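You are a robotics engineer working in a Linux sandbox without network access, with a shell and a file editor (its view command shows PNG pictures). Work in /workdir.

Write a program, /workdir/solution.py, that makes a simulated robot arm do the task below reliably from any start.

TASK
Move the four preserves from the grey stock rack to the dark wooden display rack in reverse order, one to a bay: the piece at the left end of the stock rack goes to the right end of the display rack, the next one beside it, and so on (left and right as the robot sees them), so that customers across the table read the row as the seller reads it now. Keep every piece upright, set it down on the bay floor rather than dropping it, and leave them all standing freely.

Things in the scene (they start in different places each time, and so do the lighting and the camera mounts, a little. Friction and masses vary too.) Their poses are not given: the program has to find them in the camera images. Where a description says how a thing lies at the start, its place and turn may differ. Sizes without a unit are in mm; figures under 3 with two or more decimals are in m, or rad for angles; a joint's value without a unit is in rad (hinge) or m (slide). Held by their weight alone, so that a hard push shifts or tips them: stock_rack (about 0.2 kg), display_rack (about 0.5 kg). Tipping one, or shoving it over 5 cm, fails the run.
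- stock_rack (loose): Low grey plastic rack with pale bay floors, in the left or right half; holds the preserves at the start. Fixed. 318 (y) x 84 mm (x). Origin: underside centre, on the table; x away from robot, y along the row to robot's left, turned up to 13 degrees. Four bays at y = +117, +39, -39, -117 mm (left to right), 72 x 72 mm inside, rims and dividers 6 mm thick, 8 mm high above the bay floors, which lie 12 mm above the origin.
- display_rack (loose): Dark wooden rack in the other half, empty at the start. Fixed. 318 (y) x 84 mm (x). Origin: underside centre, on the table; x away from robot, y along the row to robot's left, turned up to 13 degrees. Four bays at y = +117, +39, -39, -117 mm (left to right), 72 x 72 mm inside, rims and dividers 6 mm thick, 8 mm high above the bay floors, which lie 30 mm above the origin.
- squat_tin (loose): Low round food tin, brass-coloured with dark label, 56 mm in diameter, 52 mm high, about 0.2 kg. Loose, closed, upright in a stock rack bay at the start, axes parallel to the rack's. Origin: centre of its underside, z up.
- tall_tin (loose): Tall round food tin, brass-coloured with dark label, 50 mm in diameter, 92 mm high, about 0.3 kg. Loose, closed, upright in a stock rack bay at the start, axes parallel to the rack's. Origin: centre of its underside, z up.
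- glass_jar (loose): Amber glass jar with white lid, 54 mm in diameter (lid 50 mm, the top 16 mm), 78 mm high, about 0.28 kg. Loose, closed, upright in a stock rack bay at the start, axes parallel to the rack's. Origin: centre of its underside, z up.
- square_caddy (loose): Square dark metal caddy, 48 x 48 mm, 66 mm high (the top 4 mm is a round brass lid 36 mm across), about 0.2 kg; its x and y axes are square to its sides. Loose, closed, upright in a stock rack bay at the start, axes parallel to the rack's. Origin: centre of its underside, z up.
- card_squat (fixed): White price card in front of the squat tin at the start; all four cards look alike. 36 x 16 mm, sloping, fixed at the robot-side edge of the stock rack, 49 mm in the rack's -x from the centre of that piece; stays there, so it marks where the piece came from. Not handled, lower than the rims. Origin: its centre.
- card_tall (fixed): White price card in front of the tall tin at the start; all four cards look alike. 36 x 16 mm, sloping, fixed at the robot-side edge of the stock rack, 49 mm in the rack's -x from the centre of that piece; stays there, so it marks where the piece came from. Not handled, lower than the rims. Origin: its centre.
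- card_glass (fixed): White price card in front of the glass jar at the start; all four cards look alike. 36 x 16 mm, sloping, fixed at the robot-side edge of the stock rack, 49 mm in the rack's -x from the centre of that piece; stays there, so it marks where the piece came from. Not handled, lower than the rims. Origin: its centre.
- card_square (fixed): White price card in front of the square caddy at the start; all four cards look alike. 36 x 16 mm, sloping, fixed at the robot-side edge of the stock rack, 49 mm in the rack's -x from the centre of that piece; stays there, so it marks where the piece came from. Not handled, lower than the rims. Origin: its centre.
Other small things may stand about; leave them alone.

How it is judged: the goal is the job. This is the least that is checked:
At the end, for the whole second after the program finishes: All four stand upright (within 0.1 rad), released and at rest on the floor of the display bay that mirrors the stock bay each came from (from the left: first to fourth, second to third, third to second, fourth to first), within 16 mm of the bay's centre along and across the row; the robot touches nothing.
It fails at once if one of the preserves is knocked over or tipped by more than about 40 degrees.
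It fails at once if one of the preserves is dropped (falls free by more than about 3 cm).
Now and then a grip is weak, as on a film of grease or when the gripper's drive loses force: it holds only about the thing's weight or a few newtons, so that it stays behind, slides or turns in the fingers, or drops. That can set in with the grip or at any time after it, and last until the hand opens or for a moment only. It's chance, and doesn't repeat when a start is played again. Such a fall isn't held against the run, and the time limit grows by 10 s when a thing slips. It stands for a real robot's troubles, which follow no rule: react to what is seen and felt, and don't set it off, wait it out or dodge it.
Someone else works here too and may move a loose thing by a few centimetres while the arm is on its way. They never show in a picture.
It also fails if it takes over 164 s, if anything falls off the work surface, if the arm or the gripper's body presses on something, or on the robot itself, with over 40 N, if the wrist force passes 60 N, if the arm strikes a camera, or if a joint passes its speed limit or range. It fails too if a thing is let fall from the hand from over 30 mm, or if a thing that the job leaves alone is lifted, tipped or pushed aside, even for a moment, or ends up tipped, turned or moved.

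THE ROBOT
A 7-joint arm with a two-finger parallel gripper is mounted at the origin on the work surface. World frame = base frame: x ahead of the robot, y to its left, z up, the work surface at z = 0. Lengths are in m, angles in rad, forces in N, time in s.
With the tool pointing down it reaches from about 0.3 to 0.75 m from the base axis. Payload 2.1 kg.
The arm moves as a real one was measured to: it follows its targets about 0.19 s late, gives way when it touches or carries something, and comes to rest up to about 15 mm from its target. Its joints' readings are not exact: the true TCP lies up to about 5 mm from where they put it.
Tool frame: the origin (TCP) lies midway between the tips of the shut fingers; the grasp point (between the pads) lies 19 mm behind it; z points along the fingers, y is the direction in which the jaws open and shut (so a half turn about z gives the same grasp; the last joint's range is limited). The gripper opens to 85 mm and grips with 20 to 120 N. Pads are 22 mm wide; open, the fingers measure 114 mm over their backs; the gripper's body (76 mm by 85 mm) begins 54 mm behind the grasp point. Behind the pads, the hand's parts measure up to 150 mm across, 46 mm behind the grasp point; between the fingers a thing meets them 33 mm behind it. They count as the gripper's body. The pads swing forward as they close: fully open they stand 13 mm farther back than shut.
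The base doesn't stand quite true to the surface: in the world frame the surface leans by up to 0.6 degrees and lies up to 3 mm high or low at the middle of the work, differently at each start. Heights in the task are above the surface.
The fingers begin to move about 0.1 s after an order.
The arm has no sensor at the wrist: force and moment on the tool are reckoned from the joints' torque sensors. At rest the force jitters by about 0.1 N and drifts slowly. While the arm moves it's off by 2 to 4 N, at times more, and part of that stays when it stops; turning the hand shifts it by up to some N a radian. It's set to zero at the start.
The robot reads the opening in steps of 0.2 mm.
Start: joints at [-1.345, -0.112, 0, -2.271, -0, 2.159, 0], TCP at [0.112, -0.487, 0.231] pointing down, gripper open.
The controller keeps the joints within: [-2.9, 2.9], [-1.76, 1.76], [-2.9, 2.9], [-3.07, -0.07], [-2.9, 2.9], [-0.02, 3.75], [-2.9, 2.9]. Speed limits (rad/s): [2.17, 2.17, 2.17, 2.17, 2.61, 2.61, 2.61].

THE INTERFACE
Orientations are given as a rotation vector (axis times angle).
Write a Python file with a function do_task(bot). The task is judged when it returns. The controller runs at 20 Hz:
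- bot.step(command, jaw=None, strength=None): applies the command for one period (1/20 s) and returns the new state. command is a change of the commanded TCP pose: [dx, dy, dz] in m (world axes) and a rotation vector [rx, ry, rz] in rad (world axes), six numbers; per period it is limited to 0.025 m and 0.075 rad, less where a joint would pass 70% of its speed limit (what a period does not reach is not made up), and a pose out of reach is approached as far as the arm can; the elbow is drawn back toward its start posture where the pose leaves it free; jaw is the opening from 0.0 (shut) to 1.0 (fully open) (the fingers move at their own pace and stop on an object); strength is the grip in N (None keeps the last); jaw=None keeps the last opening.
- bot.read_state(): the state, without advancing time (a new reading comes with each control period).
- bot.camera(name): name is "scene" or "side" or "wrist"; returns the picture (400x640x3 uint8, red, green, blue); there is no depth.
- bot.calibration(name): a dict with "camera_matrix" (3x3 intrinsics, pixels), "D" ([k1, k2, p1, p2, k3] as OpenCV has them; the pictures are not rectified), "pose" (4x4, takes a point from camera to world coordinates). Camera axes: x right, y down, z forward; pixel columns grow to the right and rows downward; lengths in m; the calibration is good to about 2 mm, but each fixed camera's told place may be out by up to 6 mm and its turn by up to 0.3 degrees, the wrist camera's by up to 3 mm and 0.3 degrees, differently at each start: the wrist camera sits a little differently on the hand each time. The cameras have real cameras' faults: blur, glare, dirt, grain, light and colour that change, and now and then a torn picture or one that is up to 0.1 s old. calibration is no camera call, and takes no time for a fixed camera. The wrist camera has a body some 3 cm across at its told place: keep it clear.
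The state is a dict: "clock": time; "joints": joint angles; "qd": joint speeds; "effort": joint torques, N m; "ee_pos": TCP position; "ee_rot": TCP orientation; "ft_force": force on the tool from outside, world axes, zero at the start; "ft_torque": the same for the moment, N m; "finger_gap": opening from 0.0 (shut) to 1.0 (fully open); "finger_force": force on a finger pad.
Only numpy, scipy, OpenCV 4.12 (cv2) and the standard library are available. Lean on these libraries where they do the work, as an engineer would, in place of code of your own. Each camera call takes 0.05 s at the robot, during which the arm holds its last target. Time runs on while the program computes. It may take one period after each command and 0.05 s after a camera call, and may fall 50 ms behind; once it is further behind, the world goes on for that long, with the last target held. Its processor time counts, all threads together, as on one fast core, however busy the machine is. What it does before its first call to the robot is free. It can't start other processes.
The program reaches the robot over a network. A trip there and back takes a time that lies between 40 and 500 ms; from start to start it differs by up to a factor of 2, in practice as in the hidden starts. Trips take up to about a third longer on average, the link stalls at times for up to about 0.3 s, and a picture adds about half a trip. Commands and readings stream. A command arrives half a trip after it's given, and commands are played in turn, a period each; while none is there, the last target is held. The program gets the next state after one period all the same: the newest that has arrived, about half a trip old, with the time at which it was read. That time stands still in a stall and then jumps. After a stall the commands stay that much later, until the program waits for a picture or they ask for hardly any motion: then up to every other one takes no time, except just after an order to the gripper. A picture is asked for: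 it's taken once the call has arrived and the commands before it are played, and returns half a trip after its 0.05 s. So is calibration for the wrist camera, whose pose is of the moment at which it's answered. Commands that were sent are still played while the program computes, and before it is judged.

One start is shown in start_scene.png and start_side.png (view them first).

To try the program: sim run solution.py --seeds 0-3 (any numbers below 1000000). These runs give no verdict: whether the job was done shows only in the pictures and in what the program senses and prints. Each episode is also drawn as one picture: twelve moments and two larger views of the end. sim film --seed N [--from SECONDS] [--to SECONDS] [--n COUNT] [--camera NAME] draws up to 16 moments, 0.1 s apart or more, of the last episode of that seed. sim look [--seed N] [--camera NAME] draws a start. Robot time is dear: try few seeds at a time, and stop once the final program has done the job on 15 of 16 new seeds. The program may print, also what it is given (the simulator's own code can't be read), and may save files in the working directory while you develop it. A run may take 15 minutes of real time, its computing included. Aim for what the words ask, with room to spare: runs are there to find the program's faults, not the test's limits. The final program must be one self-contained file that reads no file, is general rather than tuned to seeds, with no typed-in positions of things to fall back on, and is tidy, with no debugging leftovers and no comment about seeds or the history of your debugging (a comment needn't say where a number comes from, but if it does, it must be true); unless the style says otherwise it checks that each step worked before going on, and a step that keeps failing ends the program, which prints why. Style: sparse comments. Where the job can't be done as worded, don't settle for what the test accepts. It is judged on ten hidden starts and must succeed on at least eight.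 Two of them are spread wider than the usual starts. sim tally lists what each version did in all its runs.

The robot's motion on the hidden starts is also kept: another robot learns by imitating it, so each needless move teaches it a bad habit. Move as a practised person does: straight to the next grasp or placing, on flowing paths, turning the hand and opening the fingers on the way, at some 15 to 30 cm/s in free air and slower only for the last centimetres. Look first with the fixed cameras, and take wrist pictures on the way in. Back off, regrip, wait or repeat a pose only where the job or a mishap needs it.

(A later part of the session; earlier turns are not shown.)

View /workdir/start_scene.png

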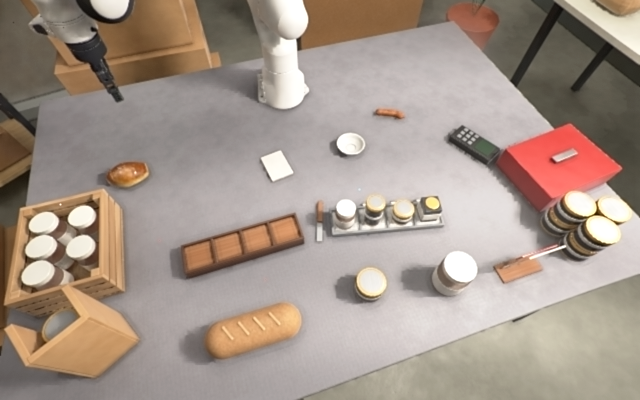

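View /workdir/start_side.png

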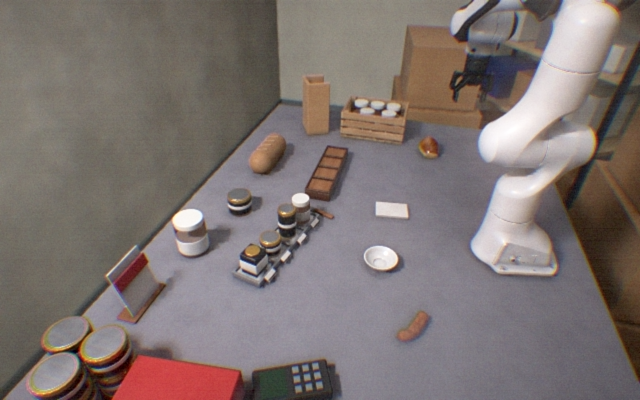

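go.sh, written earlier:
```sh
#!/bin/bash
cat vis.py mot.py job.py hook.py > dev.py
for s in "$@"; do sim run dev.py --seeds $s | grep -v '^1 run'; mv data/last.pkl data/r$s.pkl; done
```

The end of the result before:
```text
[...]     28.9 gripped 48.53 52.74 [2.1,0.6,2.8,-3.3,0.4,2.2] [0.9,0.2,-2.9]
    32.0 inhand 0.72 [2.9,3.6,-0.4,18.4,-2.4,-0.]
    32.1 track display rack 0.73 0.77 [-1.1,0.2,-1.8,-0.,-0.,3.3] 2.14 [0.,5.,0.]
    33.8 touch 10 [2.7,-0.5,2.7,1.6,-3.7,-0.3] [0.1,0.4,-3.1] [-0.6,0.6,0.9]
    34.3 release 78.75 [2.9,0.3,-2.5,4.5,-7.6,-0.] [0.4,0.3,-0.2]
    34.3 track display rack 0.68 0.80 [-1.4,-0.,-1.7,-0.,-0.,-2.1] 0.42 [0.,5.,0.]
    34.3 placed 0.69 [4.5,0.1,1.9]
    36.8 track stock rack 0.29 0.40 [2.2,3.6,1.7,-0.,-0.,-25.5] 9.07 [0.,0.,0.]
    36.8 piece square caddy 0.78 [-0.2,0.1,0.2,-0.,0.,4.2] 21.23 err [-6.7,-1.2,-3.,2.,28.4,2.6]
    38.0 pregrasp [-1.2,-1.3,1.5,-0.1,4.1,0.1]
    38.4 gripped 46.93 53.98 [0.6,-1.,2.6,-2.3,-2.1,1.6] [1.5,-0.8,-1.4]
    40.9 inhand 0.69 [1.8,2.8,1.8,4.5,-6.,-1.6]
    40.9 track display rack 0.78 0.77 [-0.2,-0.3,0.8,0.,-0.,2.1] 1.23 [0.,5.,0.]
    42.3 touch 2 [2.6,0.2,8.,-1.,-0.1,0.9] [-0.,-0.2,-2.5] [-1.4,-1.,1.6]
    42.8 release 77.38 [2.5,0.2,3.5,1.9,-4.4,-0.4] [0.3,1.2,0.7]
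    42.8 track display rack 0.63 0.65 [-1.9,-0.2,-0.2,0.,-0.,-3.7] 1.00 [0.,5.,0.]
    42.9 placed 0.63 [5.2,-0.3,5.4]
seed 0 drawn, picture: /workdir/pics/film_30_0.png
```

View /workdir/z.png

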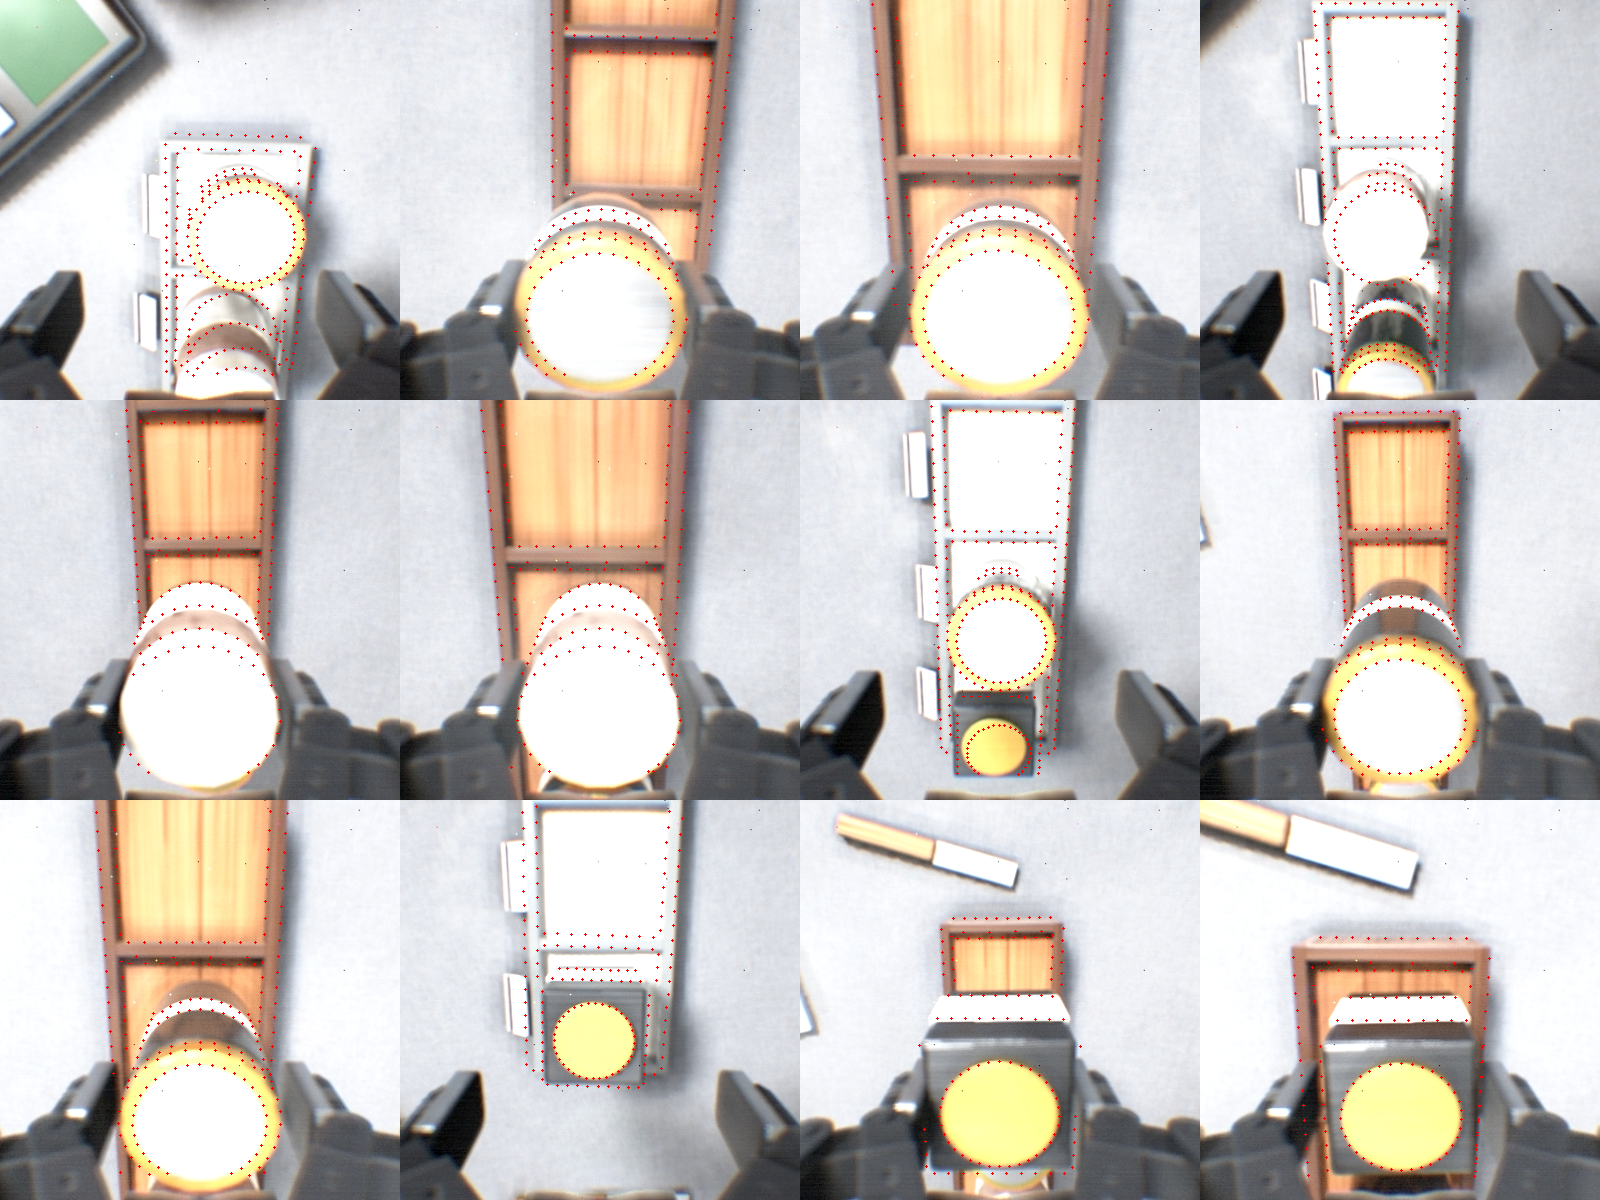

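```bash
cd /workdir; cat > t5.py <<'E'
import pickle,sys,numpy as np
from scipy.spatial.transform import Rotation as R
from scipy.ndimage import gaussian_filter1d as gf
np.set_printoptions(suppress=True,linewidth=170,precision=1)
X=[];Y=[]
for sd in sys.argv[1:]:
    L=pickle.load(open(f'data/r{sd}.pkl','rb'));p0=L['wrist_state']['ee_pos'];r=R.from_rotvec(L['wrist_state']['ee_rot'])
    S=L['steps'];t=np.array([s[2]['clock'] for s in S]);c=np.array([p0+s[0][:3] for s in S]);m=np.array([s[2]['ee_pos'] for s in S])
    pk=[k for n,_,_,k in L['pics']]
    print(sd,'pic times',np.array([s['clock']-t[k-1] for n,_,s,k in L['pics'] if k])*1e3)
    for a,b in zip(pk,pk[1:]):
        if b-a<15: continue
        cc=np.r_[[c[a]]*20,c[a:b]];v=np.gradient(gf(cc,1,axis=0),.05,axis=0);ac=np.gradient(v,.05,axis=0);i=np.arange(len(cc))
        f=lambda A,d:np.stack([np.interp(np.arange(b-a)+20-d,i,x) for x in A.T],1)
        d=min(np.arange(4,14,.1),key=lambda d:np.var(f(cc,d)-m[a:b],0).sum())
        print('%.1f'%d,end=' ')
        if b-a>45: continue
        e=m[a:b]-f(cc,d);u=m[a:b]*[1,1,0];u/=np.linalg.norm(u,axis=1)[:,None];w=np.cross([0,0,1],u)
        cyl=lambda A:np.c_[(A*u).sum(1),(A*w).sum(1),A[:,2]]
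        E,V,A=cyl(e),cyl(f(v,d)),cyl(f(ac,d))
        print();print(' er',E[::2,0]*1e3);print(' et',E[::2,1]*1e3);print(' vz',V[::2,2]*100);print(' az',A[::2,2])
E
python3 t5.py 3 0
```

```text
3 pic times [266.6 375.  266.7 275.  275.  266.7 266.6 283.4 258.3 283.3 275.  266.6]
6.8 7.6 7.1 
 er [-7.1 -7.1 -7.1 -7.  -6.4 -4.8 -4.5 -6.3 -8.1 -8.2 -7.6 -7.5 -7.8 -7.6 -7.4]
 et [-1.8 -1.6 -1.3 -0.9  0.3  0.9  0.6  2.3  3.6  2.8  0.8 -0.4 -0.4  0.  -0.2]
 vz [  0.    0.   -0.   -0.2  -1.9  -6.3 -11.  -10.9  -7.4  -5.   -4.2  -2.8  -1.3  -1.7  -2. ]
 az [ 0.  -0.  -0.  -0.1 -0.3 -0.5 -0.3  0.2  0.3  0.1  0.1  0.2  0.1 -0.1 -0. ]
7.0 
 er [-6.6 -6.5 -6.5 -6.6 -6.1 -3.2 -0.4  1.9  3.6  4.4  5.4  6.3  6.4  4.8  1.7 -1.5 -3.5 -4.7 -5.9 -7.5]
 et [-0.2 -0.3 -0.3 -0.5 -0.6 -0.7 -1.7 -3.1 -4.7 -4.1 -3.2 -3.6 -5.8 -8.4 -9.5 -9.  -7.6 -6.6 -5.5 -3.4]
 vz [ 0.   0.   0.   0.6  4.7 11.9 18.8 21.  18.  13.2  8.3  4.2  1.3  0.1 -0.1 -0.7 -1.7 -2.9 -4.2 -5.2]
 az [ 0.   0.   0.   0.2  0.6  0.8  0.5 -0.1 -0.4 -0.5 -0.5 -0.4 -0.2 -0.  -0.  -0.1 -0.1 -0.1 -0.1 -0. ]
7.2 7.2 
 er [-10.8 -10.3 -10.2 -10.3  -9.6  -7.4  -6.6  -7.5  -8.4  -8.5  -7.7  -6.8  -6.3  -6.   -6.   -5.3  -5.1  -4.8]
 et [ 0.2  0.5  0.8  0.7  0.4 -0.  -0.1  0.3  0.7  0.7  0.5  0.4  0.5  0.6  0.5  0.4  0.4  0.4]
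 vz [  0.    0.   -0.   -0.5  -4.1 -10.4 -14.4 -13.   -8.9  -5.6  -4.5  -3.4  -1.6  -1.1  -1.9  -2.   -2.   -2. ]
 az [ 0.  -0.  -0.  -0.2 -0.5 -0.6 -0.1  0.3  0.4  0.2  0.1  0.2  0.1 -0.1 -0.  -0.  -0.   0. ]
6.9 7.1 7.2 
 er [ -7.8  -7.6  -7.5  -7.5  -8.1 -10.5 -12.2 -11.4 -10.1  -9.6  -9.8  -9.7  -9.   -8.1  -7.3  -6.8  -6.8  -6.4  -6.1]
 et [-0.2  0.1  0.4  0.5  0.9  0.2  0.3  1.5  2.3  1.9  1.   0.3  0.3  0.4  0.6  0.5  0.4  0.1  0. ]
 vz [  0.    0.   -0.   -0.4  -3.7 -10.  -14.7 -15.3 -12.7  -8.5  -5.4  -4.4  -3.2  -1.6  -1.7  -2.   -2.   -2.   -2. ]
 az [ 0.  -0.  -0.  -0.1 -0.5 -0.6 -0.3  0.1  0.4  0.4  0.2  0.1  0.2  0.1 -0.  -0.  -0.   0.   0. ]
7.1 7.1 7.0 
 er [-6.  -5.6 -5.5 -5.5 -5.2 -5.1 -6.7 -7.5 -7.4 -7.2 -7.3 -7.6 -7.3 -6.8 -6.6 -6.5 -6.5 -6.5 -6.6 -6.  -5.7]
 et [-0.7 -0.5 -0.2 -0.3 -0.7 -1.7 -1.5 -0.4  0.2  0.2 -0.4 -0.9 -1.2 -1.2 -1.3 -1.5 -1.8 -2.2 -2.7 -2.7 -2.8]
 vz [  0.   -0.   -0.   -0.5  -4.3 -10.8 -15.1 -16.  -15.9 -14.5 -10.9  -6.8  -4.8  -4.   -2.4  -1.   -1.7  -2.   -2.   -2.   -2. ]
 az [ 0.  -0.  -0.  -0.2 -0.6 -0.6 -0.2 -0.   0.   0.3  0.4  0.3  0.1  0.1  0.2  0.  -0.1 -0.  -0.   0.   0. ]
0 pic times [300.  325.  291.7 375.  300.  300.  450.  516.6 291.7 283.4 300.  291.7]
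7.3 7.8 7.8 
 er [ -8.3  -8.   -7.9  -7.8  -7.1  -6.3  -9.2 -11.5 -12.  -11.9 -10.8  -9.9  -9.9  -9.8 -10.2  -9.9  -9.2  -8.8]
 et [-1.3 -1.8 -2.1 -1.9 -2.1 -2.7 -2.4 -2.9 -3.2 -2.8 -2.  -1.4 -1.  -0.8 -0.7 -0.8 -0.6 -0.5]
 vz [  0.    0.   -0.   -0.1  -1.   -4.2  -8.8 -10.   -7.2  -5.   -4.2  -2.9  -1.5  -1.8  -2.   -2.   -2.   -2. ]
 az [ 0.  -0.  -0.  -0.  -0.2 -0.4 -0.4  0.1  0.3  0.1  0.1  0.2  0.  -0.  -0.  -0.   0.   0. ]
7.4 7.3 8.0 
 er [-9.8 -9.3 -9.  -9.1 -8.8 -7.4 -6.  -6.2 -6.9 -7.4 -7.  -5.9 -4.6 -4. ]
 et [-1.6 -1.8 -2.3 -2.4 -2.7 -2.1 -1.3 -1.  -0.9 -1.  -0.8 -0.3 -0.1  0.2]
 vz [  0.    0.   -0.   -0.1  -1.9  -7.6 -13.4 -14.5 -11.3  -7.1  -4.9  -4.1  -2.6  -1.2]
 az [ 0.  -0.  -0.  -0.1 -0.4 -0.7 -0.4  0.1  0.4  0.3  0.1  0.1  0.2  0. ]
10.3 11.6 7.4 
 er [-9.9 -9.4 -9.3 -9.3 -8.9 -6.7 -5.2 -5.2 -6.  -6.6 -6.8 -6.3 -5.7 -5.3 -5.2 -4.6 -3.9 -3.5 -3.3]
 et [-2.4 -2.5 -2.7 -2.9 -3.1 -2.7 -2.4 -3.  -3.2 -3.2 -2.9 -2.7 -2.7 -2.7 -2.8 -2.8 -2.8 -2.8 -2.8]
 vz [  0.    0.   -0.   -0.4  -3.4  -9.6 -14.5 -15.9 -15.6 -13.4  -9.3  -5.9  -4.5  -3.5  -1.9  -1.7  -2.   -2.   -2. ]
 az [ 0.  -0.  -0.  -0.1 -0.5 -0.6 -0.3 -0.   0.1  0.3  0.4  0.2  0.1  0.1  0.1 -0.  -0.  -0.   0. ]
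7.3 
 er [-3.7 -3.7 -3.7 -3.7 -3.6 -2.   0.6  2.7  5.3  8.4 10.1 10.2  7.9  6.5  5.3  4.6  3.2  0.3 -3.7 -6.  -6.7 -6.6]
 et [-1.8 -1.9 -1.9 -1.8 -1.7 -1.6 -0.9  0.2 -1.5 -0.4  1.3  2.3  7.7  6.2  8.2  5.2  6.8  6.   5.2  4.6  3.8  3.3]
 vz [  0.    0.    0.    0.4   3.9  10.6  16.   15.9  12.3   7.8   3.7   1.    0.1   0.   -0.   -0.2  -1.3  -3.7  -6.9  -9.8 -10.4  -7.5]
 az [ 0.   0.   0.   0.2  0.5  0.7  0.3 -0.2 -0.4 -0.4 -0.4 -0.2 -0.  -0.  -0.  -0.1 -0.2 -0.3 -0.3 -0.2  0.1  0.4]
7.5 7.4 
 er [-9.2 -9.1 -9.1 -9.  -8.4 -6.9 -6.  -6.  -6.2 -6.3 -6.4 -6.3 -6.  -4.6 -3.7 -3.3]
 et [-3.8 -3.6 -3.6 -3.5 -3.2 -2.4 -1.9 -2.2 -2.9 -3.3 -3.2 -2.9 -2.7 -2.5 -2.6 -2.6]
 vz [  0.    0.   -0.   -0.4  -3.6  -9.8 -14.6 -15.9 -16.  -15.5 -13.   -8.9  -5.6  -4.4  -3.3  -1.7]
 az [ 0.  -0.  -0.  -0.1 -0.5 -0.6 -0.3 -0.   0.   0.1  0.4  0.4  0.2  0.1  0.2  0.1]
```

```bash
cd /workdir; cat > job.py <<'E'


UPRIGHT = np.array([0.01, 0.01, 0.004, 0, 0, 0.1])
LOOSE = np.array([0.008, 0.008, 0.006, 0.1, 0.1, 0.1])
LANDING_DRIFT = 0.002  # the arm creeps outward by this much as it comes to rest
TRIES = 4


def grasp_of(piece):
    grip = to_world(piece.pose, UP * (piece.kind.height - GRASP_DEPTH + 0.019)) - UP * 0.019
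    return pose_of(grip, yaw_of(piece.pose)) @ HAND_DOWN


def tilt_of(pose):
    return np.arccos(np.clip(pose[2, 2], -1, 1))


def apart(a, b):
    return np.linalg.norm(a[:2, 3] - b[:2, 3])


class Job:
    def __init__(self, bot):
        self.arm = Arm(bot)
        self.stock = Rack("stock rack", 0.012, ANY, DARKER)
        self.display = Rack("display rack", 0.030, COOLER, FROM_WOOD)
        for camera in ("scene", "scene", "side", "scene"):
            self.pieces, score = find_racks(self.arm.look(camera), self.stock, self.display)
            if score > 0.3:
                break
        else:
            raise Failure("the racks were not found")
        self.support = {piece: self.stock for piece in self.pieces}
        self.in_hand = None
        print("left to right:", ", ".join(piece.name for piece in self.pieces))

    def run(self):
        for index, piece in enumerate(self.pieces):
            self.transfer(piece, 3 - index)
        arm = self.arm
        arm.move(at_height(arm.target, self.skyline(arm.target, arm.target) + 0.04))
        arm.hold(4)
        print("all four stand in the display rack")

    def transfer(self, piece, bay):
        for _ in range(TRIES):
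            try:
                if self.pick(piece) and self.place(piece, bay):
                    return
            except Slipped:
                print(f"the {piece.name} slipped out of the fingers")
                self.recover(piece)
                if self.seated(piece, bay):
                    return
        raise Failure(f"the {piece.name} was not placed in {TRIES} tries")

    def others(self, piece):
        return [other for other in self.support if other is not piece]

    def skyline(self, start, end):
        """The height of the highest thing near the way between two poses."""
        way = np.linspace(start[:2, 3], end[:2, 3], 40)
        tops = [piece.pose[2, 3] + piece.kind.height for piece in self.support
                if np.linalg.norm(way - piece.pose[:2, 3], axis=1).min() < 0.125]
        return max(tops + [0.06])

    def travel(self, above, load=0.0):
        """Up, across and down to just over 'above', with 'load' metres hanging below the TCP."""
        arm = self.arm
        start = arm.target
        hover = at_height(above, self.skyline(above, above) + load + 0.02)
        height = max(self.skyline(start, above) + load + 0.025, hover[2, 3] + 0.015)
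        via = []
        if apart(start, above) > 0.015:
            if start[2, 3] < height - 0.02:
                via.append(at_height(start, height)[:3, 3])
            middle = np.r_[(start[:2, 3] + above[:2, 3]) / 2, (max(start[2, 3], height) + height) / 2]
            if np.hypot(*middle[:2]) < 0.36:
                middle[:2] *= 0.38 / np.hypot(*middle[:2])
                via.append(middle)
            via.append(at_height(above, height)[:3, 3])
        arm.move(hover, via, turn_within=(0.2, 0.9))
        arm.hold(3)

    def descend(self, goal, clear, landing):
        """Lines up above the height 'clear', then goes straight down; False if it met something."""
        arm = self.arm
        top = at_height(goal, max(min(arm.target[2, 3], clear), goal[2, 3] + 0.005))
        rest = arm.force
        return arm.move(goal, [top[:3, 3]], 0.16, landing, (0.0, 0.5), SIDEWAYS,
                        until=lambda: arm.force[2] - rest[2] > 7)

    def track(self, view, rack, held=(), reach=0.05):
        """Updates a rack and what stands on it from a wrist picture; False if it is not seen."""
        things = [rack] + [piece for piece, support in self.support.items() if support is rack]
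        starts = [thing.pose for thing in things]
        needed = 0.5 if rack is self.display else 0.25
        view.search(things, held, shift_grid(reach, 0.0025))
        score = view.refine(things, held, UPRIGHT, (6, 4))
        shift = to_local(starts[0], rack.pose[:3, 3])
        D('track',rack.name,score,shift*1e3,np.degrees(yaw_of(rack.pose)-yaw_of(starts[0])))
        if score < needed or abs(shift[1]) > 0.02:
            # The bays repeat, so only a view of the whole rack tells how far it has gone.
            for thing, start in zip(things, starts):
                thing.pose = start
            overview = self.arm.look("scene")
            turns = np.radians([-12, -8, -4, 0, 4, 8, 12])
            a=overview.search(things, held, shift_grid(0.066, 0.003), turns)
            overview.refine(things, held, FLAT, (2, 2))
            D('  scene',a,to_local(starts[0], rack.pose[:3, 3])*1e3,np.degrees(yaw_of(rack.pose)-yaw_of(starts[0])))
            view.search(things, held, shift_grid(0.025, 0.0025))
            score = view.refine(things, held, UPRIGHT, (6, 4))
        if rack is self.display and score >= needed:
            near = shift_grid(0.004, 0.001)
            for axis in (1, 0):
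                fits = []
                for rack.shade[axis] in (-0.005, -0.003, 0.0, 0.003, 0.005):
                    outline = view.outline([rack], [*things[1:], *held])
                    fits.append((view.scores(outline, near).max(), rack.shade[axis]))
                rack.shade[axis] = max(fits)[1]
            view.search(things, held, near)
            score = view.refine(things, held, UPRIGHT, (3, 3))
        D('  final',score,to_local(starts[0], rack.pose[:3, 3])*1e3,rack.pose[2,3]*1e3,rack.shade*1e3); DV(view,things,held)
        if score < needed:
            for thing, start in zip(things, starts):
                thing.pose = start
        return score >= needed

    def find_standing(self, piece):
        """Looks down on a piece and updates its pose."""
        others, support = self.others(piece), self.support[piece]
        for reach in (0.008, 0.03, 0.06):
            view = self.arm.look("wrist")
            if support:
                self.track(view, support)
            start = piece.pose
            view.search([piece], others, shift_grid(reach, 0.002))
            score = view.refine([piece], others, UPRIGHT * [1, 1, 0.4, 0, 0, 0.2], (4, 3))
            D('piece',piece.name,score,difference(piece.pose,start)*1e3,piece.pose[2,3]*1e3);DV(view,[piece],others)
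            if score > 0.35 and all(apart(piece.pose, other.pose) > 0.04 for other in others):
                return True
            piece.pose = start
        return False

    def pick(self, piece):
        arm = self.arm
        self.travel(grasp_of(piece))
        if not self.find_standing(piece):
            self.recover(piece)
            return False
        arm.rebase()
        grasp = grasp_of(piece)
        if not self.descend(grasp, self.skyline(grasp, grasp) + 0.015, 0.008):
            print(f"the fingers met something on the way to the {piece.name}")
            arm.retract()
            return False
        arm.hold(1, learn=SIDEWAYS)
        for _ in range(2):
            gripped = arm.grip(2 * piece.kind.radius)
            D('gripped',gripped,arm.gap*1e3,arm.state['finger_force'],difference(arm.pose,grasp)*1e3,arm.state['ft_force'])
            if gripped:
                del self.support[piece]
                self.in_hand = np.linalg.inv(arm.pose) @ piece.pose
                self.in_hand[1, 3] = 0.0
                return True
            print(f"no firm grip on the {piece.name}")
            arm.release()
        return False

    def find_held(self, view, piece):
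        """Updates where the piece sits in the fingers; it may have slid or turned."""
        hand = self.arm.pose
        start = piece.pose = hand @ self.in_hand
        view.search([piece], (), shift_grid(0.006, 0.001))
        fits = [(view.refine([piece], (), LOOSE * [1, 1, 1, 0.5, 0.2, 0.2], (8, 5, 3)) + 0.05, piece.pose)]
        if fits[0][0] < 0.75:
            slides = np.array([hand[:3, 0] * x + hand[:3, 1] * y + hand[:3, 2] * z for y in (-0.002, 0, 0.002)
                               for x in np.arange(-0.016, 0.017, 0.002) for z in np.arange(-0.008, 0.037, 0.003)])
            for turn in np.radians(np.arange(-24, 25, 8)):
                piece.pose = nudged(hand, np.r_[0, 0, 0, hand[:3, 1] * turn]) @ self.in_hand
                view.search([piece], (), slides)
                fits.append((view.refine([piece], (), LOOSE * [1, 1, 1, 1, 0.2, 0.2], (6, 3)), piece.pose))
        score, piece.pose = max(fits, key=lambda fit: fit[0])
        D('inhand',score,np.array([f[0] for f in fits])*100,difference(piece.pose,start)*1e3); DV(view,[piece])
        if score < 0.35:
            piece.pose = start
            return False
        self.in_hand = np.linalg.inv(hand) @ piece.pose
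        return True

    def placing_pose(self, bay):
        """The hand pose that stands the held piece in a bay, leaning no further than is safe."""
        floor = self.display.bay(bay)
        floor[:2, 3] *= 1 - LANDING_DRIFT / np.hypot(*floor[:2, 3])
        square = floor @ HAND_DOWN
        lean = difference(floor @ np.linalg.inv(self.in_hand), square)[3:]
        goal = nudged(square, np.r_[0, 0, 0, lean / max(1, np.linalg.norm(lean) / 0.17)])
        goal[:3, 3] -= goal[:3, :3] @ self.in_hand[:3, 3]
        return goal

    def seated(self, piece, bay):
        offset = to_local(self.display.bay(bay), piece.pose[:3, 3])
        room = BAY_HALF - piece.kind.radius + 0.003
        D('seated?',offset*1e3,tilt_of(piece.pose))
        return np.abs(offset[:2]).max() < room and abs(offset[2]) < 0.01 and tilt_of(piece.pose) < 0.1

    def see_piece_and_bay(self, piece, reach):
        for _ in range(3):
            view = self.arm.look("wrist")
            held = self.find_held(view, piece)
            if self.track(view, self.display, [piece], reach) and held:
                return
        raise Failure(f"the {piece.name} and the display rack were not both seen")

    def place(self, piece, bay):
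        arm = self.arm
        for _ in range(TRIES):
            self.travel(self.placing_pose(bay), self.in_hand[2, 3])
            self.see_piece_and_bay(piece, 0.05)
            arm.rebase()
            goal = self.placing_pose(bay)
            if self.descend(goal, arm.target[2, 3] - 0.008, 0.014):
                if arm.touch_down(goal[2, 3] - 0.012) and arm.pose[2, 3] < goal[2, 3] + 0.005:
                    break
            else:
                arm.retract(0.0)
            D('check',difference(arm.pose,goal)*1e3,arm.force)
            self.see_piece_and_bay(piece, 0.02)
            if self.seated(piece, bay):
                break
            print(f"the {piece.name} did not come down in its bay")
        else:
            raise Failure(f"the {piece.name} does not go into its bay")
        D('touch',difference(arm.pose,goal)*1e3,arm.force)
        arm.held_gap = None
        arm.hold(4, jaw=1.0)
        try:
            self.see_piece_and_bay(piece, 0.02)
        finally:
            self.support[piece] = self.display
            arm.release()
        return self.seated(piece, bay)

    def recover(self, piece):
        arm=self.arm
        arm.retract(); arm.release()
        arm.move(at_height(arm.target,.22));arm.hold(10)
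        for n in('wrist','scene','side'): DV(arm.look(n),[self.display])
        raise Failure("lost")


def do_task(bot):
    try:
        Job(bot).run()
    except Failure as failure:
        print("stopped:", failure)
E
python3 - <<'E'
s=open('/workdir/mot.py').read()
s=s.replace('''    @property
    def delay''','''    @property
    def force(self):
        return np.mean(self.forces[-2:], axis=0)

    @property
    def delay''')
s=s.replace('''    def look(self''','''    def retract(self, lift=0.01):
        """Takes back the part of a move that the arm has not made yet."""
        self.target = raised(self.pose, lift)
        self.hold(4)

    def touch_down(self, lowest):
        """Creeps down until the load is taken from the hand; False if that did not happen."""
        free = np.median(self.forces[-8:-2], axis=0)
        for period in range(60):
            self.step(raised(self.target, -0.007 / max(7, self.delay)), SIDEWAYS if period < self.delay else ())
            if self.force[2] - free[2] > 3.5:
                return True
            if self.pose[2, 3] < lowest:
                break
        return False

    def grip(self, width):
        """Closes the fingers; True if they came to press firmly on a thing of this width."""
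        self.step(jaw=0.0, strength=GRIP_FORCE)
        for _ in range(self.delay + 16):
            before = self.gap
            self.step()
            if self.state["finger_force"] > 0.6 * GRIP_FORCE and before - self.gap < 0.0005:
                if abs(self.gap - width) > 0.006:
                    break
                self.held_gap = self.gap
                return True
        return False

    def release(self):
        self.held_gap = None
        for _ in range(60):
            if self.gap > 0.9 * FULL_GAP:
                return
            self.step(jaw=1.0)
        raise Failure("the fingers do not open")

    def look(self''')
open('/workdir/mot.py','w').write(s)
E
./go.sh 1 2 4 5
```

```text
seed 1: ran (44.57 s, 0.71 s of it while the program computed)
  peaks (forces smoothed over 0.04 s; joint_speed as a share of its limit): {'wrist_N': 7.68, 'joint_speed': 0.42}
  printed:
    left to right: tall tin, squat tin, square caddy, glass jar
    4.0 track stock rack 0.41 [-5.1,-3.7,-0.9] 0.27
    4.0   final 0.41 [-5.1,-3.7,-0.9] -0.94 [0.,0.,0.]
    4.0 piece tall tin 0.94 [0.1,-0.1,-0.2,0.,-0.,0.] 10.88
    5.4 gripped True 48.76 52.61 [1.3,0.9,0.8,1.6,6.3,1.9] [-0.2,0.2,-2.]
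    7.6 inhand 0.88 [88.4] [-1.4,3.6,2.2,22.1,-4.3,-0.1]
    7.6 track display rack 0.64 [1.7,-2.,-0.1] -1.75
    7.6   final 0.78 [1.8,-2.1,0.3] 0.30 [-5.,0.,0.]
    9.4 touch [1.1,-1.8,0.5,-14.1,-1.6,5.4] [-1.9,0.5,2.5]
    9.9 inhand 0.87 [86.5] [-0.3,0.5,1.5,44.,-6.3,-0.1]
    9.9 track display rack 0.72 [-2.,2.2,-3.9] 0.18
    9.9   final 0.70 [-2.,2.9,-4.1] -3.81 [-5.,3.,0.]
    9.9 seated? [2.9,-6.7,-1.5] 0.03
    12.4 track stock rack 0.60 [6.6,-3.8,0.1] 0.64
    12.4   final 0.60 [6.6,-3.8,0.1] -0.83 [0.,0.,0.]
    12.4 piece squat tin 0.95 [-0.1,0.6,0.5,0.,-0.,0.] 11.67
    13.9 gripped True 54.71 54.27 [-0.3,0.6,1.6,-0.5,-1.9,-0.1] [-0.,1.1,-2.4]
    16.8 inhand 0.91 [90.7] [-2.,1.1,1.6,14.9,-6.3,-0.2]
    16.8 track display rack 0.74 [0.1,-0.3,5.2] -0.08
    16.8   final 0.79 [0.1,-2.2,5.] 1.21 [-5.,0.,0.]
    18.9 touch [1.7,-0.4,-0.9,-6.4,-3.2,3.2] [-0.6,-0.8,1.2]
    19.4 inhand 0.87 [87.3] [0.3,1.3,2.7,31.2,-10.8,-0.2]
    19.4 track display rack 0.68 [-3.,2.5,-4.1] 0.28
    19.4   final 0.67 [-3.,2.4,-4.3] -3.06 [-5.,0.,0.]
    19.4 seated? [3.9,-2.9,-0.3] 0.03
    22.5 track stock rack 0.63 [-2.6,0.5,-1.3] -2.04
    22.5   final 0.63 [-2.6,0.5,-1.3] -2.16 [0.,0.,0.]
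    22.5 piece square caddy 0.88 [0.3,0.8,3.1,-0.,-0.,4.] 12.90
    24.1 gripped True 47.16 54.20 [-0.6,1.,0.6,1.6,-1.4,2.1] [1.1,-0.2,-1.2]
    27.6 inhand 0.87 [86.6] [-2.1,-0.7,-1.5,-8.5,-1.9,2.8]
    27.6 track display rack 0.76 [1.7,-0.8,4.2] -0.01
    27.6   final 0.76 [1.6,-0.6,4.9] 1.86 [-5.,0.,0.]
    29.4 touch [1.4,-0.2,1.4,-3.6,-3.6,-2.6] [-1.1,0.3,2.7]
    29.9 inhand 0.75 [75.,35.1,31.4,69.7,70.,70.3,46.,39.8] [-0.1,-0.2,3.6,-1.5,-1.,-2.]
    29.9 track display rack 0.70 [-3.3,1.6,-5.6] 0.29
    29.9   final 0.71 [-3.7,1.4,-7.] -5.13 [-5.,0.,0.]
    29.9 seated? [3.4,-2.4,2.6] 0.01
    33.5 track stock rack 0.58 [3.4,-0.8,-3.1] -0.43
    33.5   final 0.58 [3.4,-0.8,-3.1] -5.31 [0.,0.,0.]
    33.5 piece glass jar 0.88 [-1.8,2.6,2.8,-0.,-0.,0.] 9.51
    35.0 gripped True 52.19 54.20 [1.7,0.1,1.6,3.9,1.1,-2.8] [-0.1,0.1,-1.5]
    38.9 inhand 0.79 [78.9] [-2.4,0.2,4.3,13.1,-0.4,0.]
    38.9 track display rack 0.82 [4.3,-4.1,4.7] 0.57
    39.0   final 0.83 [3.1,-4.6,7.] 1.91 [-5.,0.,0.]
    41.0 touch [1.1,0.7,-0.5,-0.4,-1.3,-4.8] [0.1,0.1,1.1]
    41.6 inhand 0.80 [80.5] [0.1,0.3,3.,19.,-5.,-0.1]
    41.6 track display rack 0.50 [-2.7,5.,-1.2] 0.31
    42.0   scene 0.44 [-0.4,3.,-0.] 0.02
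    42.0   final 0.60 [-5.7,2.7,-5.4] -3.52 [-5.,0.,0.]
    42.0 seated? [5.,-2.1,0.6] 0.02
    all four stand in the display rack
seed 1 drawn, picture: /workdir/pics/film_31_1.png
seed 2: ran (55.48 s, 1.05 s of it while the program computed)
  peaks (forces smoothed over 0.04 s; joint_speed as a share of its limit): {'wrist_N': 9.16, 'joint_speed': 0.44}; upsets: ['display_rack was moved 19 mm at 9.5 s']
  printed:
    left to right: glass jar, squat tin, square caddy, tall tin
    5.4 track stock rack 0.67 [7.8,-8.3,1.9] -1.71
    5.4   final 0.67 [7.8,-8.3,1.9] 1.89 [0.,0.,0.]
    5.4 piece glass jar 0.79 [0.2,0.7,0.3,-0.,-0.,-0.] 14.18
    6.9 gripped True 51.97 53.96 [-0.8,1.7,4.,-4.8,8.2,-11.] [0.5,-0.,-1.3]
    10.7 inhand 0.79 [78.7] [2.5,5.,2.7,34.8,-18.1,-0.7]
    10.7 track display rack 0.72 [27.5,-15.7,1.3] -1.82
    10.7   final 0.73 [27.4,-15.6,1.4] 1.42 [0.,0.,0.]
    12.8 touch [1.4,1.,-0.7,3.,-4.,4.] [-1.3,-1.1,2.3]
    13.3 inhand 0.77 [76.9] [0.3,0.5,3.3,13.2,-11.1,-0.1]
    13.3 track display rack 0.53 [1.1,2.8,6.3] -0.05
    13.3   final 0.54 [1.3,4.3,6.7] 8.15 [0.,-3.,0.]
    13.3 seated? [-1.1,-2.4,-13.5] 0.02
    14.7 track display rack 0.60 [-3.5,-2.9,-9.1] 0.35
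    14.7   final 0.63 [-3.4,-3.5,-9.8] -1.69 [0.,0.,0.]
    14.7 piece glass jar 0.51 [2.6,1.1,0.3,-0.,-0.,-0.3] 15.10
    16.3 gripped True 52.65 54.20 [-2.,0.1,3.1,-0.9,10.6,2.2] [0.4,-1.2,-2.4]
    17.6 inhand 0.79 [69.4,33.6,37.9,59.1,70.6,69.7,78.8,69.5] [-2.2,-18.3,6.5,-245.5,55.3,2.9]
    17.7 track display rack 0.77 [0.1,-1.6,2.8] -0.17
    17.7   final 0.77 [0.1,-1.6,2.9] 1.20 [0.,0.,0.]
    20.5 touch [-1.3,2.4,-10.2,-4.2,6.4,1.1] [-1.6,-0.6,2.]
    21.2 inhand 0.89 [89.] [-0.1,1.1,8.3,1.6,-0.9,0.1]
    21.2 track display rack 0.43 [2.,1.4,4.1] -0.10
    21.6   scene 0.58 [-7.7,10.2,-0.] 1.35
    21.6   final 0.41 [-5.8,6.7,4.2] 5.42 [0.,0.,0.]
    22.0 inhand 0.73 [72.8,44.5,60.9,49.5,50.3,50.9,52.6,51.5] [-0.5,0.5,9.5,7.4,-1.,0.]
    22.0 track display rack 0.63 [-1.1,5.7,-2.1] -0.06
    22.1   final 0.71 [-1.2,5.3,-2.9] -1.71 [0.,5.,0.]
    22.1 seated? [-2.,-1.5,-3.7] 0.06
    25.5 track stock rack 0.74 [2.9,-1.8,-2.7] -0.35
    25.5   final 0.74 [2.9,-1.8,-2.7] -0.83 [0.,0.,0.]
    25.5 piece squat tin 0.93 [0.3,-0.4,-0.8,0.,-0.,-0.] 10.37
    27.2 gripped True 54.71 53.94 [1.7,0.8,3.,-2.1,-2.6,4.2] [0.9,-0.2,-1.6]
    30.5 inhand 0.94 [94.] [1.2,4.6,4.4,25.8,-5.7,0.1]
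    30.5 track display rack 0.79 [0.7,3.7,-0.1] 0.32
    30.6   final 0.84 [0.7,-1.3,-0.1] -1.79 [0.,0.,0.]
    32.6 touch [1.2,0.8,1.7,6.7,-1.5,3.] [-1.9,-0.8,1.3]
    33.2 inhand 0.88 [87.8] [-0.1,1.,2.9,17.2,-4.3,-0.1]
    33.2 track display rack 0.73 [-2.4,-3.2,-3.2] -0.09
    33.2   final 0.74 [-2.5,-4.9,-3.4] -5.17 [0.,0.,0.]
    33.2 seated? [1.6,6.5,0.5] 0.02
    36.3 track stock rack 0.68 [0.8,1.7,-0.3] -0.54
    36.3   final 0.68 [0.8,1.7,-0.3] -1.13 [0.,0.,0.]
    36.4 piece square caddy 0.92 [0.6,-0.1,1.3,-0.,-0.,0.2] 12.20
    38.1 gripped True 47.16 54.09 [-1.4,-1.4,2.5,-1.5,-1.6,1.3] [0.9,-1.2,-2.3]
    41.1 inhand 0.86 [86.2] [0.9,3.,4.9,7.9,-4.3,-1.1]
    41.1 track display rack 0.83 [1.3,4.3,4.4] 0.04
    41.2   final 0.83 [1.2,4.4,4.7] -0.44 [0.,0.,0.]
    43.0 touch [1.7,0.3,3.8,4.7,-2.4,-2.8] [-2.5,-1.4,2.9]
    43.5 inhand 0.76 [75.9] [-0.2,-0.4,3.3,-7.8,-0.,3.1]
    43.5 track display rack 0.73 [-3.,-1.3,-6.] -0.00
    43.6   final 0.73 [-3.,-1.4,-6.2] -6.69 [0.,0.,0.]
    43.6 seated? [2.5,2.8,3.3] 0.00
    46.3 track stock rack 0.60 [1.1,2.4,-0.7] -0.27
    46.3   final 0.60 [1.1,2.4,-0.7] -1.84 [0.,0.,0.]
    46.3 piece tall tin 0.86 [0.,0.4,0.4,0.,-0.,-0.] 10.54
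    47.9 gripped True 48.76 52.96 [-2.4,-1.,4.4,0.8,-4.4,-2.6] [0.6,0.2,-1.8]
    50.4 inhand 0.91 [91.] [1.5,3.7,3.1,26.6,-13.6,0.1]
    50.4 track display rack 0.82 [1.2,0.1,4.5] -0.02
    50.4   final 0.81 [1.,0.1,5.6] -1.10 [0.,0.,0.]
    52.3 touch [0.9,0.6,2.7,4.5,1.2,-2.1] [-0.3,0.1,1.]
    52.8 inhand 0.89 [89.4] [-0.2,-0.1,1.9,15.9,-15.6,-0.3]
    52.8 track display rack 0.76 [-2.5,0.4,-2.9] -0.27
    52.8   final 0.76 [-2.4,0.3,-3.] -4.15 [0.,0.,0.]
    52.8 seated? [1.9,1.1,1.5] 0.03
    all four stand in the display rack
seed 2 drawn, picture: /workdir/pics/film_32_2.png
seed 4: ran (12.08 s, 0.5 s of it while the program computed)
  peaks (forces smoothed over 0.04 s; joint_speed as a share of its limit): {'wrist_N': 5.79, 'joint_speed': 0.43}
  printed:
    left to right: square caddy, glass jar, tall tin, squat tin
    5.1 track stock rack 0.59 [13.1,-3.8,-0.8] -0.81
    5.1   final 0.59 [13.1,-3.8,-0.8] -0.75 [0.,0.,0.]
    5.1 piece square caddy 0.84 [-0.2,0.2,1.,-0.,0.,-9.9] 12.25
    6.7 gripped True 47.16 54.09 [0.5,2.6,3.4,-0.8,7.9,-10.7] [1.7,0.7,-1.7]
    the square caddy slipped out of the fingers
    stopped: lost
seed 4 drawn, picture: /workdir/pics/film_33_4.png
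seed 5: ran (43.06 s, 0.72 s of it while the program computed)
  peaks (forces smoothed over 0.04 s; joint_speed as a share of its limit): {'wrist_N': 7.76, 'joint_speed': 0.37}
  printed:
    left to right: glass jar, square caddy, tall tin, squat tin
    4.3 track stock rack 0.63 [3.1,-1.7,-4.7] -1.21
    4.3   final 0.63 [3.1,-1.7,-4.7] -4.68 [0.,0.,0.]
    4.3 piece glass jar 0.89 [0.5,0.3,2.,-0.,0.,-0.] 9.35
    5.8 gripped True 52.19 54.46 [2.4,-0.6,2.7,-7.2,3.2,-0.6] [2.1,-0.9,-2.3]
    7.9 inhand 0.85 [85.3] [2.2,4.3,2.9,22.4,-15.,-0.1]
    7.9 track display rack 0.78 [11.8,2.1,0.5] -2.37
    7.9   final 0.84 [11.8,2.4,1.2] 1.16 [0.,3.,0.]
    9.3 touch [-0.1,0.4,0.5,2.7,-3.3,-0.4] [1.3,-0.2,1.3]
    9.7 inhand 0.78 [78.2] [-0.,0.6,2.5,21.,-7.2,-0.1]
    9.7 track display rack 0.71 [-2.8,-4.7,-2.6] 0.56
    9.7   final 0.79 [-3.2,-0.3,-2.4] -1.28 [0.,-3.,0.]
    9.8 seated? [1.4,-0.,1.1] 0.03
    12.0 track stock rack 0.52 [1.7,3.7,2.] 0.10
    12.0   final 0.52 [1.7,3.7,2.] -2.67 [0.,0.,0.]
    12.0 piece square caddy 0.93 [0.3,0.2,0.7,-0.,0.,-4.4] 10.05
    13.7 gripped True 47.16 53.99 [2.8,-0.2,2.5,0.5,-1.6,0.5] [1.8,-1.3,-1.7]
    16.5 inhand 0.89 [88.9] [1.1,1.8,3.6,7.9,-4.2,-2.6]
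    16.5 track display rack 0.77 [0.6,0.7,3.4] -0.54
    16.6   final 0.77 [0.6,0.6,4.1] 2.81 [0.,0.,0.]
    18.3 touch [1.7,0.4,1.6,-1.9,-1.6,1.4] [0.3,-1.2,1.2]
    18.8 inhand 0.75 [75.3] [0.1,0.5,1.3,14.5,-5.8,0.]
    18.8 track display rack 0.71 [-2.5,1.9,-2.2] 0.11
    18.8   final 0.79 [-2.6,2.2,-1.7] 1.13 [0.,3.,0.]
    18.8 seated? [3.1,-2.7,1.] 0.02
    21.6 track stock rack 0.65 [-0.9,-1.9,-2.1] -1.46
    21.6   final 0.65 [-0.9,-1.9,-2.1] -4.81 [0.,0.,0.]
    21.6 piece tall tin 0.92 [-0.1,0.2,0.9,0.,-0.,0.] 8.09
    23.1 gripped True 48.76 53.08 [1.8,0.2,0.1,2.6,0.4,0.5] [1.1,-1.,-1.3]
    26.4 inhand 0.84 [84.] [1.6,1.3,1.1,28.,-14.2,-0.6]
    26.4 track display rack 0.82 [1.9,-0.,0.9] -0.17
    26.5   final 0.85 [1.7,-2.,2.1] 3.24 [0.,0.,0.]
    28.5 touch [1.9,-0.1,-0.6,-8.6,-3.7,3.7] [0.4,-0.9,0.6]
    28.9 inhand 0.85 [84.9] [-0.5,0.4,1.3,44.6,-8.5,-0.1]
    28.9 track display rack 0.75 [-2.7,0.8,-3.6] 0.18
    29.0   final 0.79 [-2.7,2.3,-3.5] -0.26 [0.,3.,0.]
    29.0 seated? [5.2,-3.5,-0.8] 0.04
    32.5 track stock rack 0.58 [4.9,0.3,2.] -1.31
    32.5   final 0.58 [4.9,0.3,2.] -2.77 [0.,0.,0.]
    32.5 piece squat tin 0.94 [0.,0.1,0.1,0.,-0.,0.] 9.31
    33.9 gripped True 54.71 54.00 [2.6,0.2,3.9,2.4,-4.,2.4] [1.5,-0.3,-1.6]
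    38.0 inhand 0.91 [90.7] [1.1,0.7,-0.3,14.2,-13.6,-0.4]
    38.0 track display rack 0.76 [-1.2,-0.5,0.8] -0.31
    38.1   final 0.92 [-1.2,-1.6,2.2] 1.94 [0.,0.,0.]
    39.9 touch [0.3,0.2,1.5,-2.2,-0.9,-6.5] [0.7,-0.7,1.1]
    40.4 inhand 0.90 [89.9] [0.2,0.8,1.8,31.9,-13.6,-0.2]
    40.4 track display rack 0.68 [-2.2,0.6,-1.5] 0.31
    40.4   final 0.68 [-2.2,0.6,-1.6] 0.33 [0.,0.,0.]
    40.4 seated? [2.2,-0.7,0.1] 0.03
    all four stand in the display rack
seed 5 drawn, picture: /workdir/pics/film_34_5.png
```

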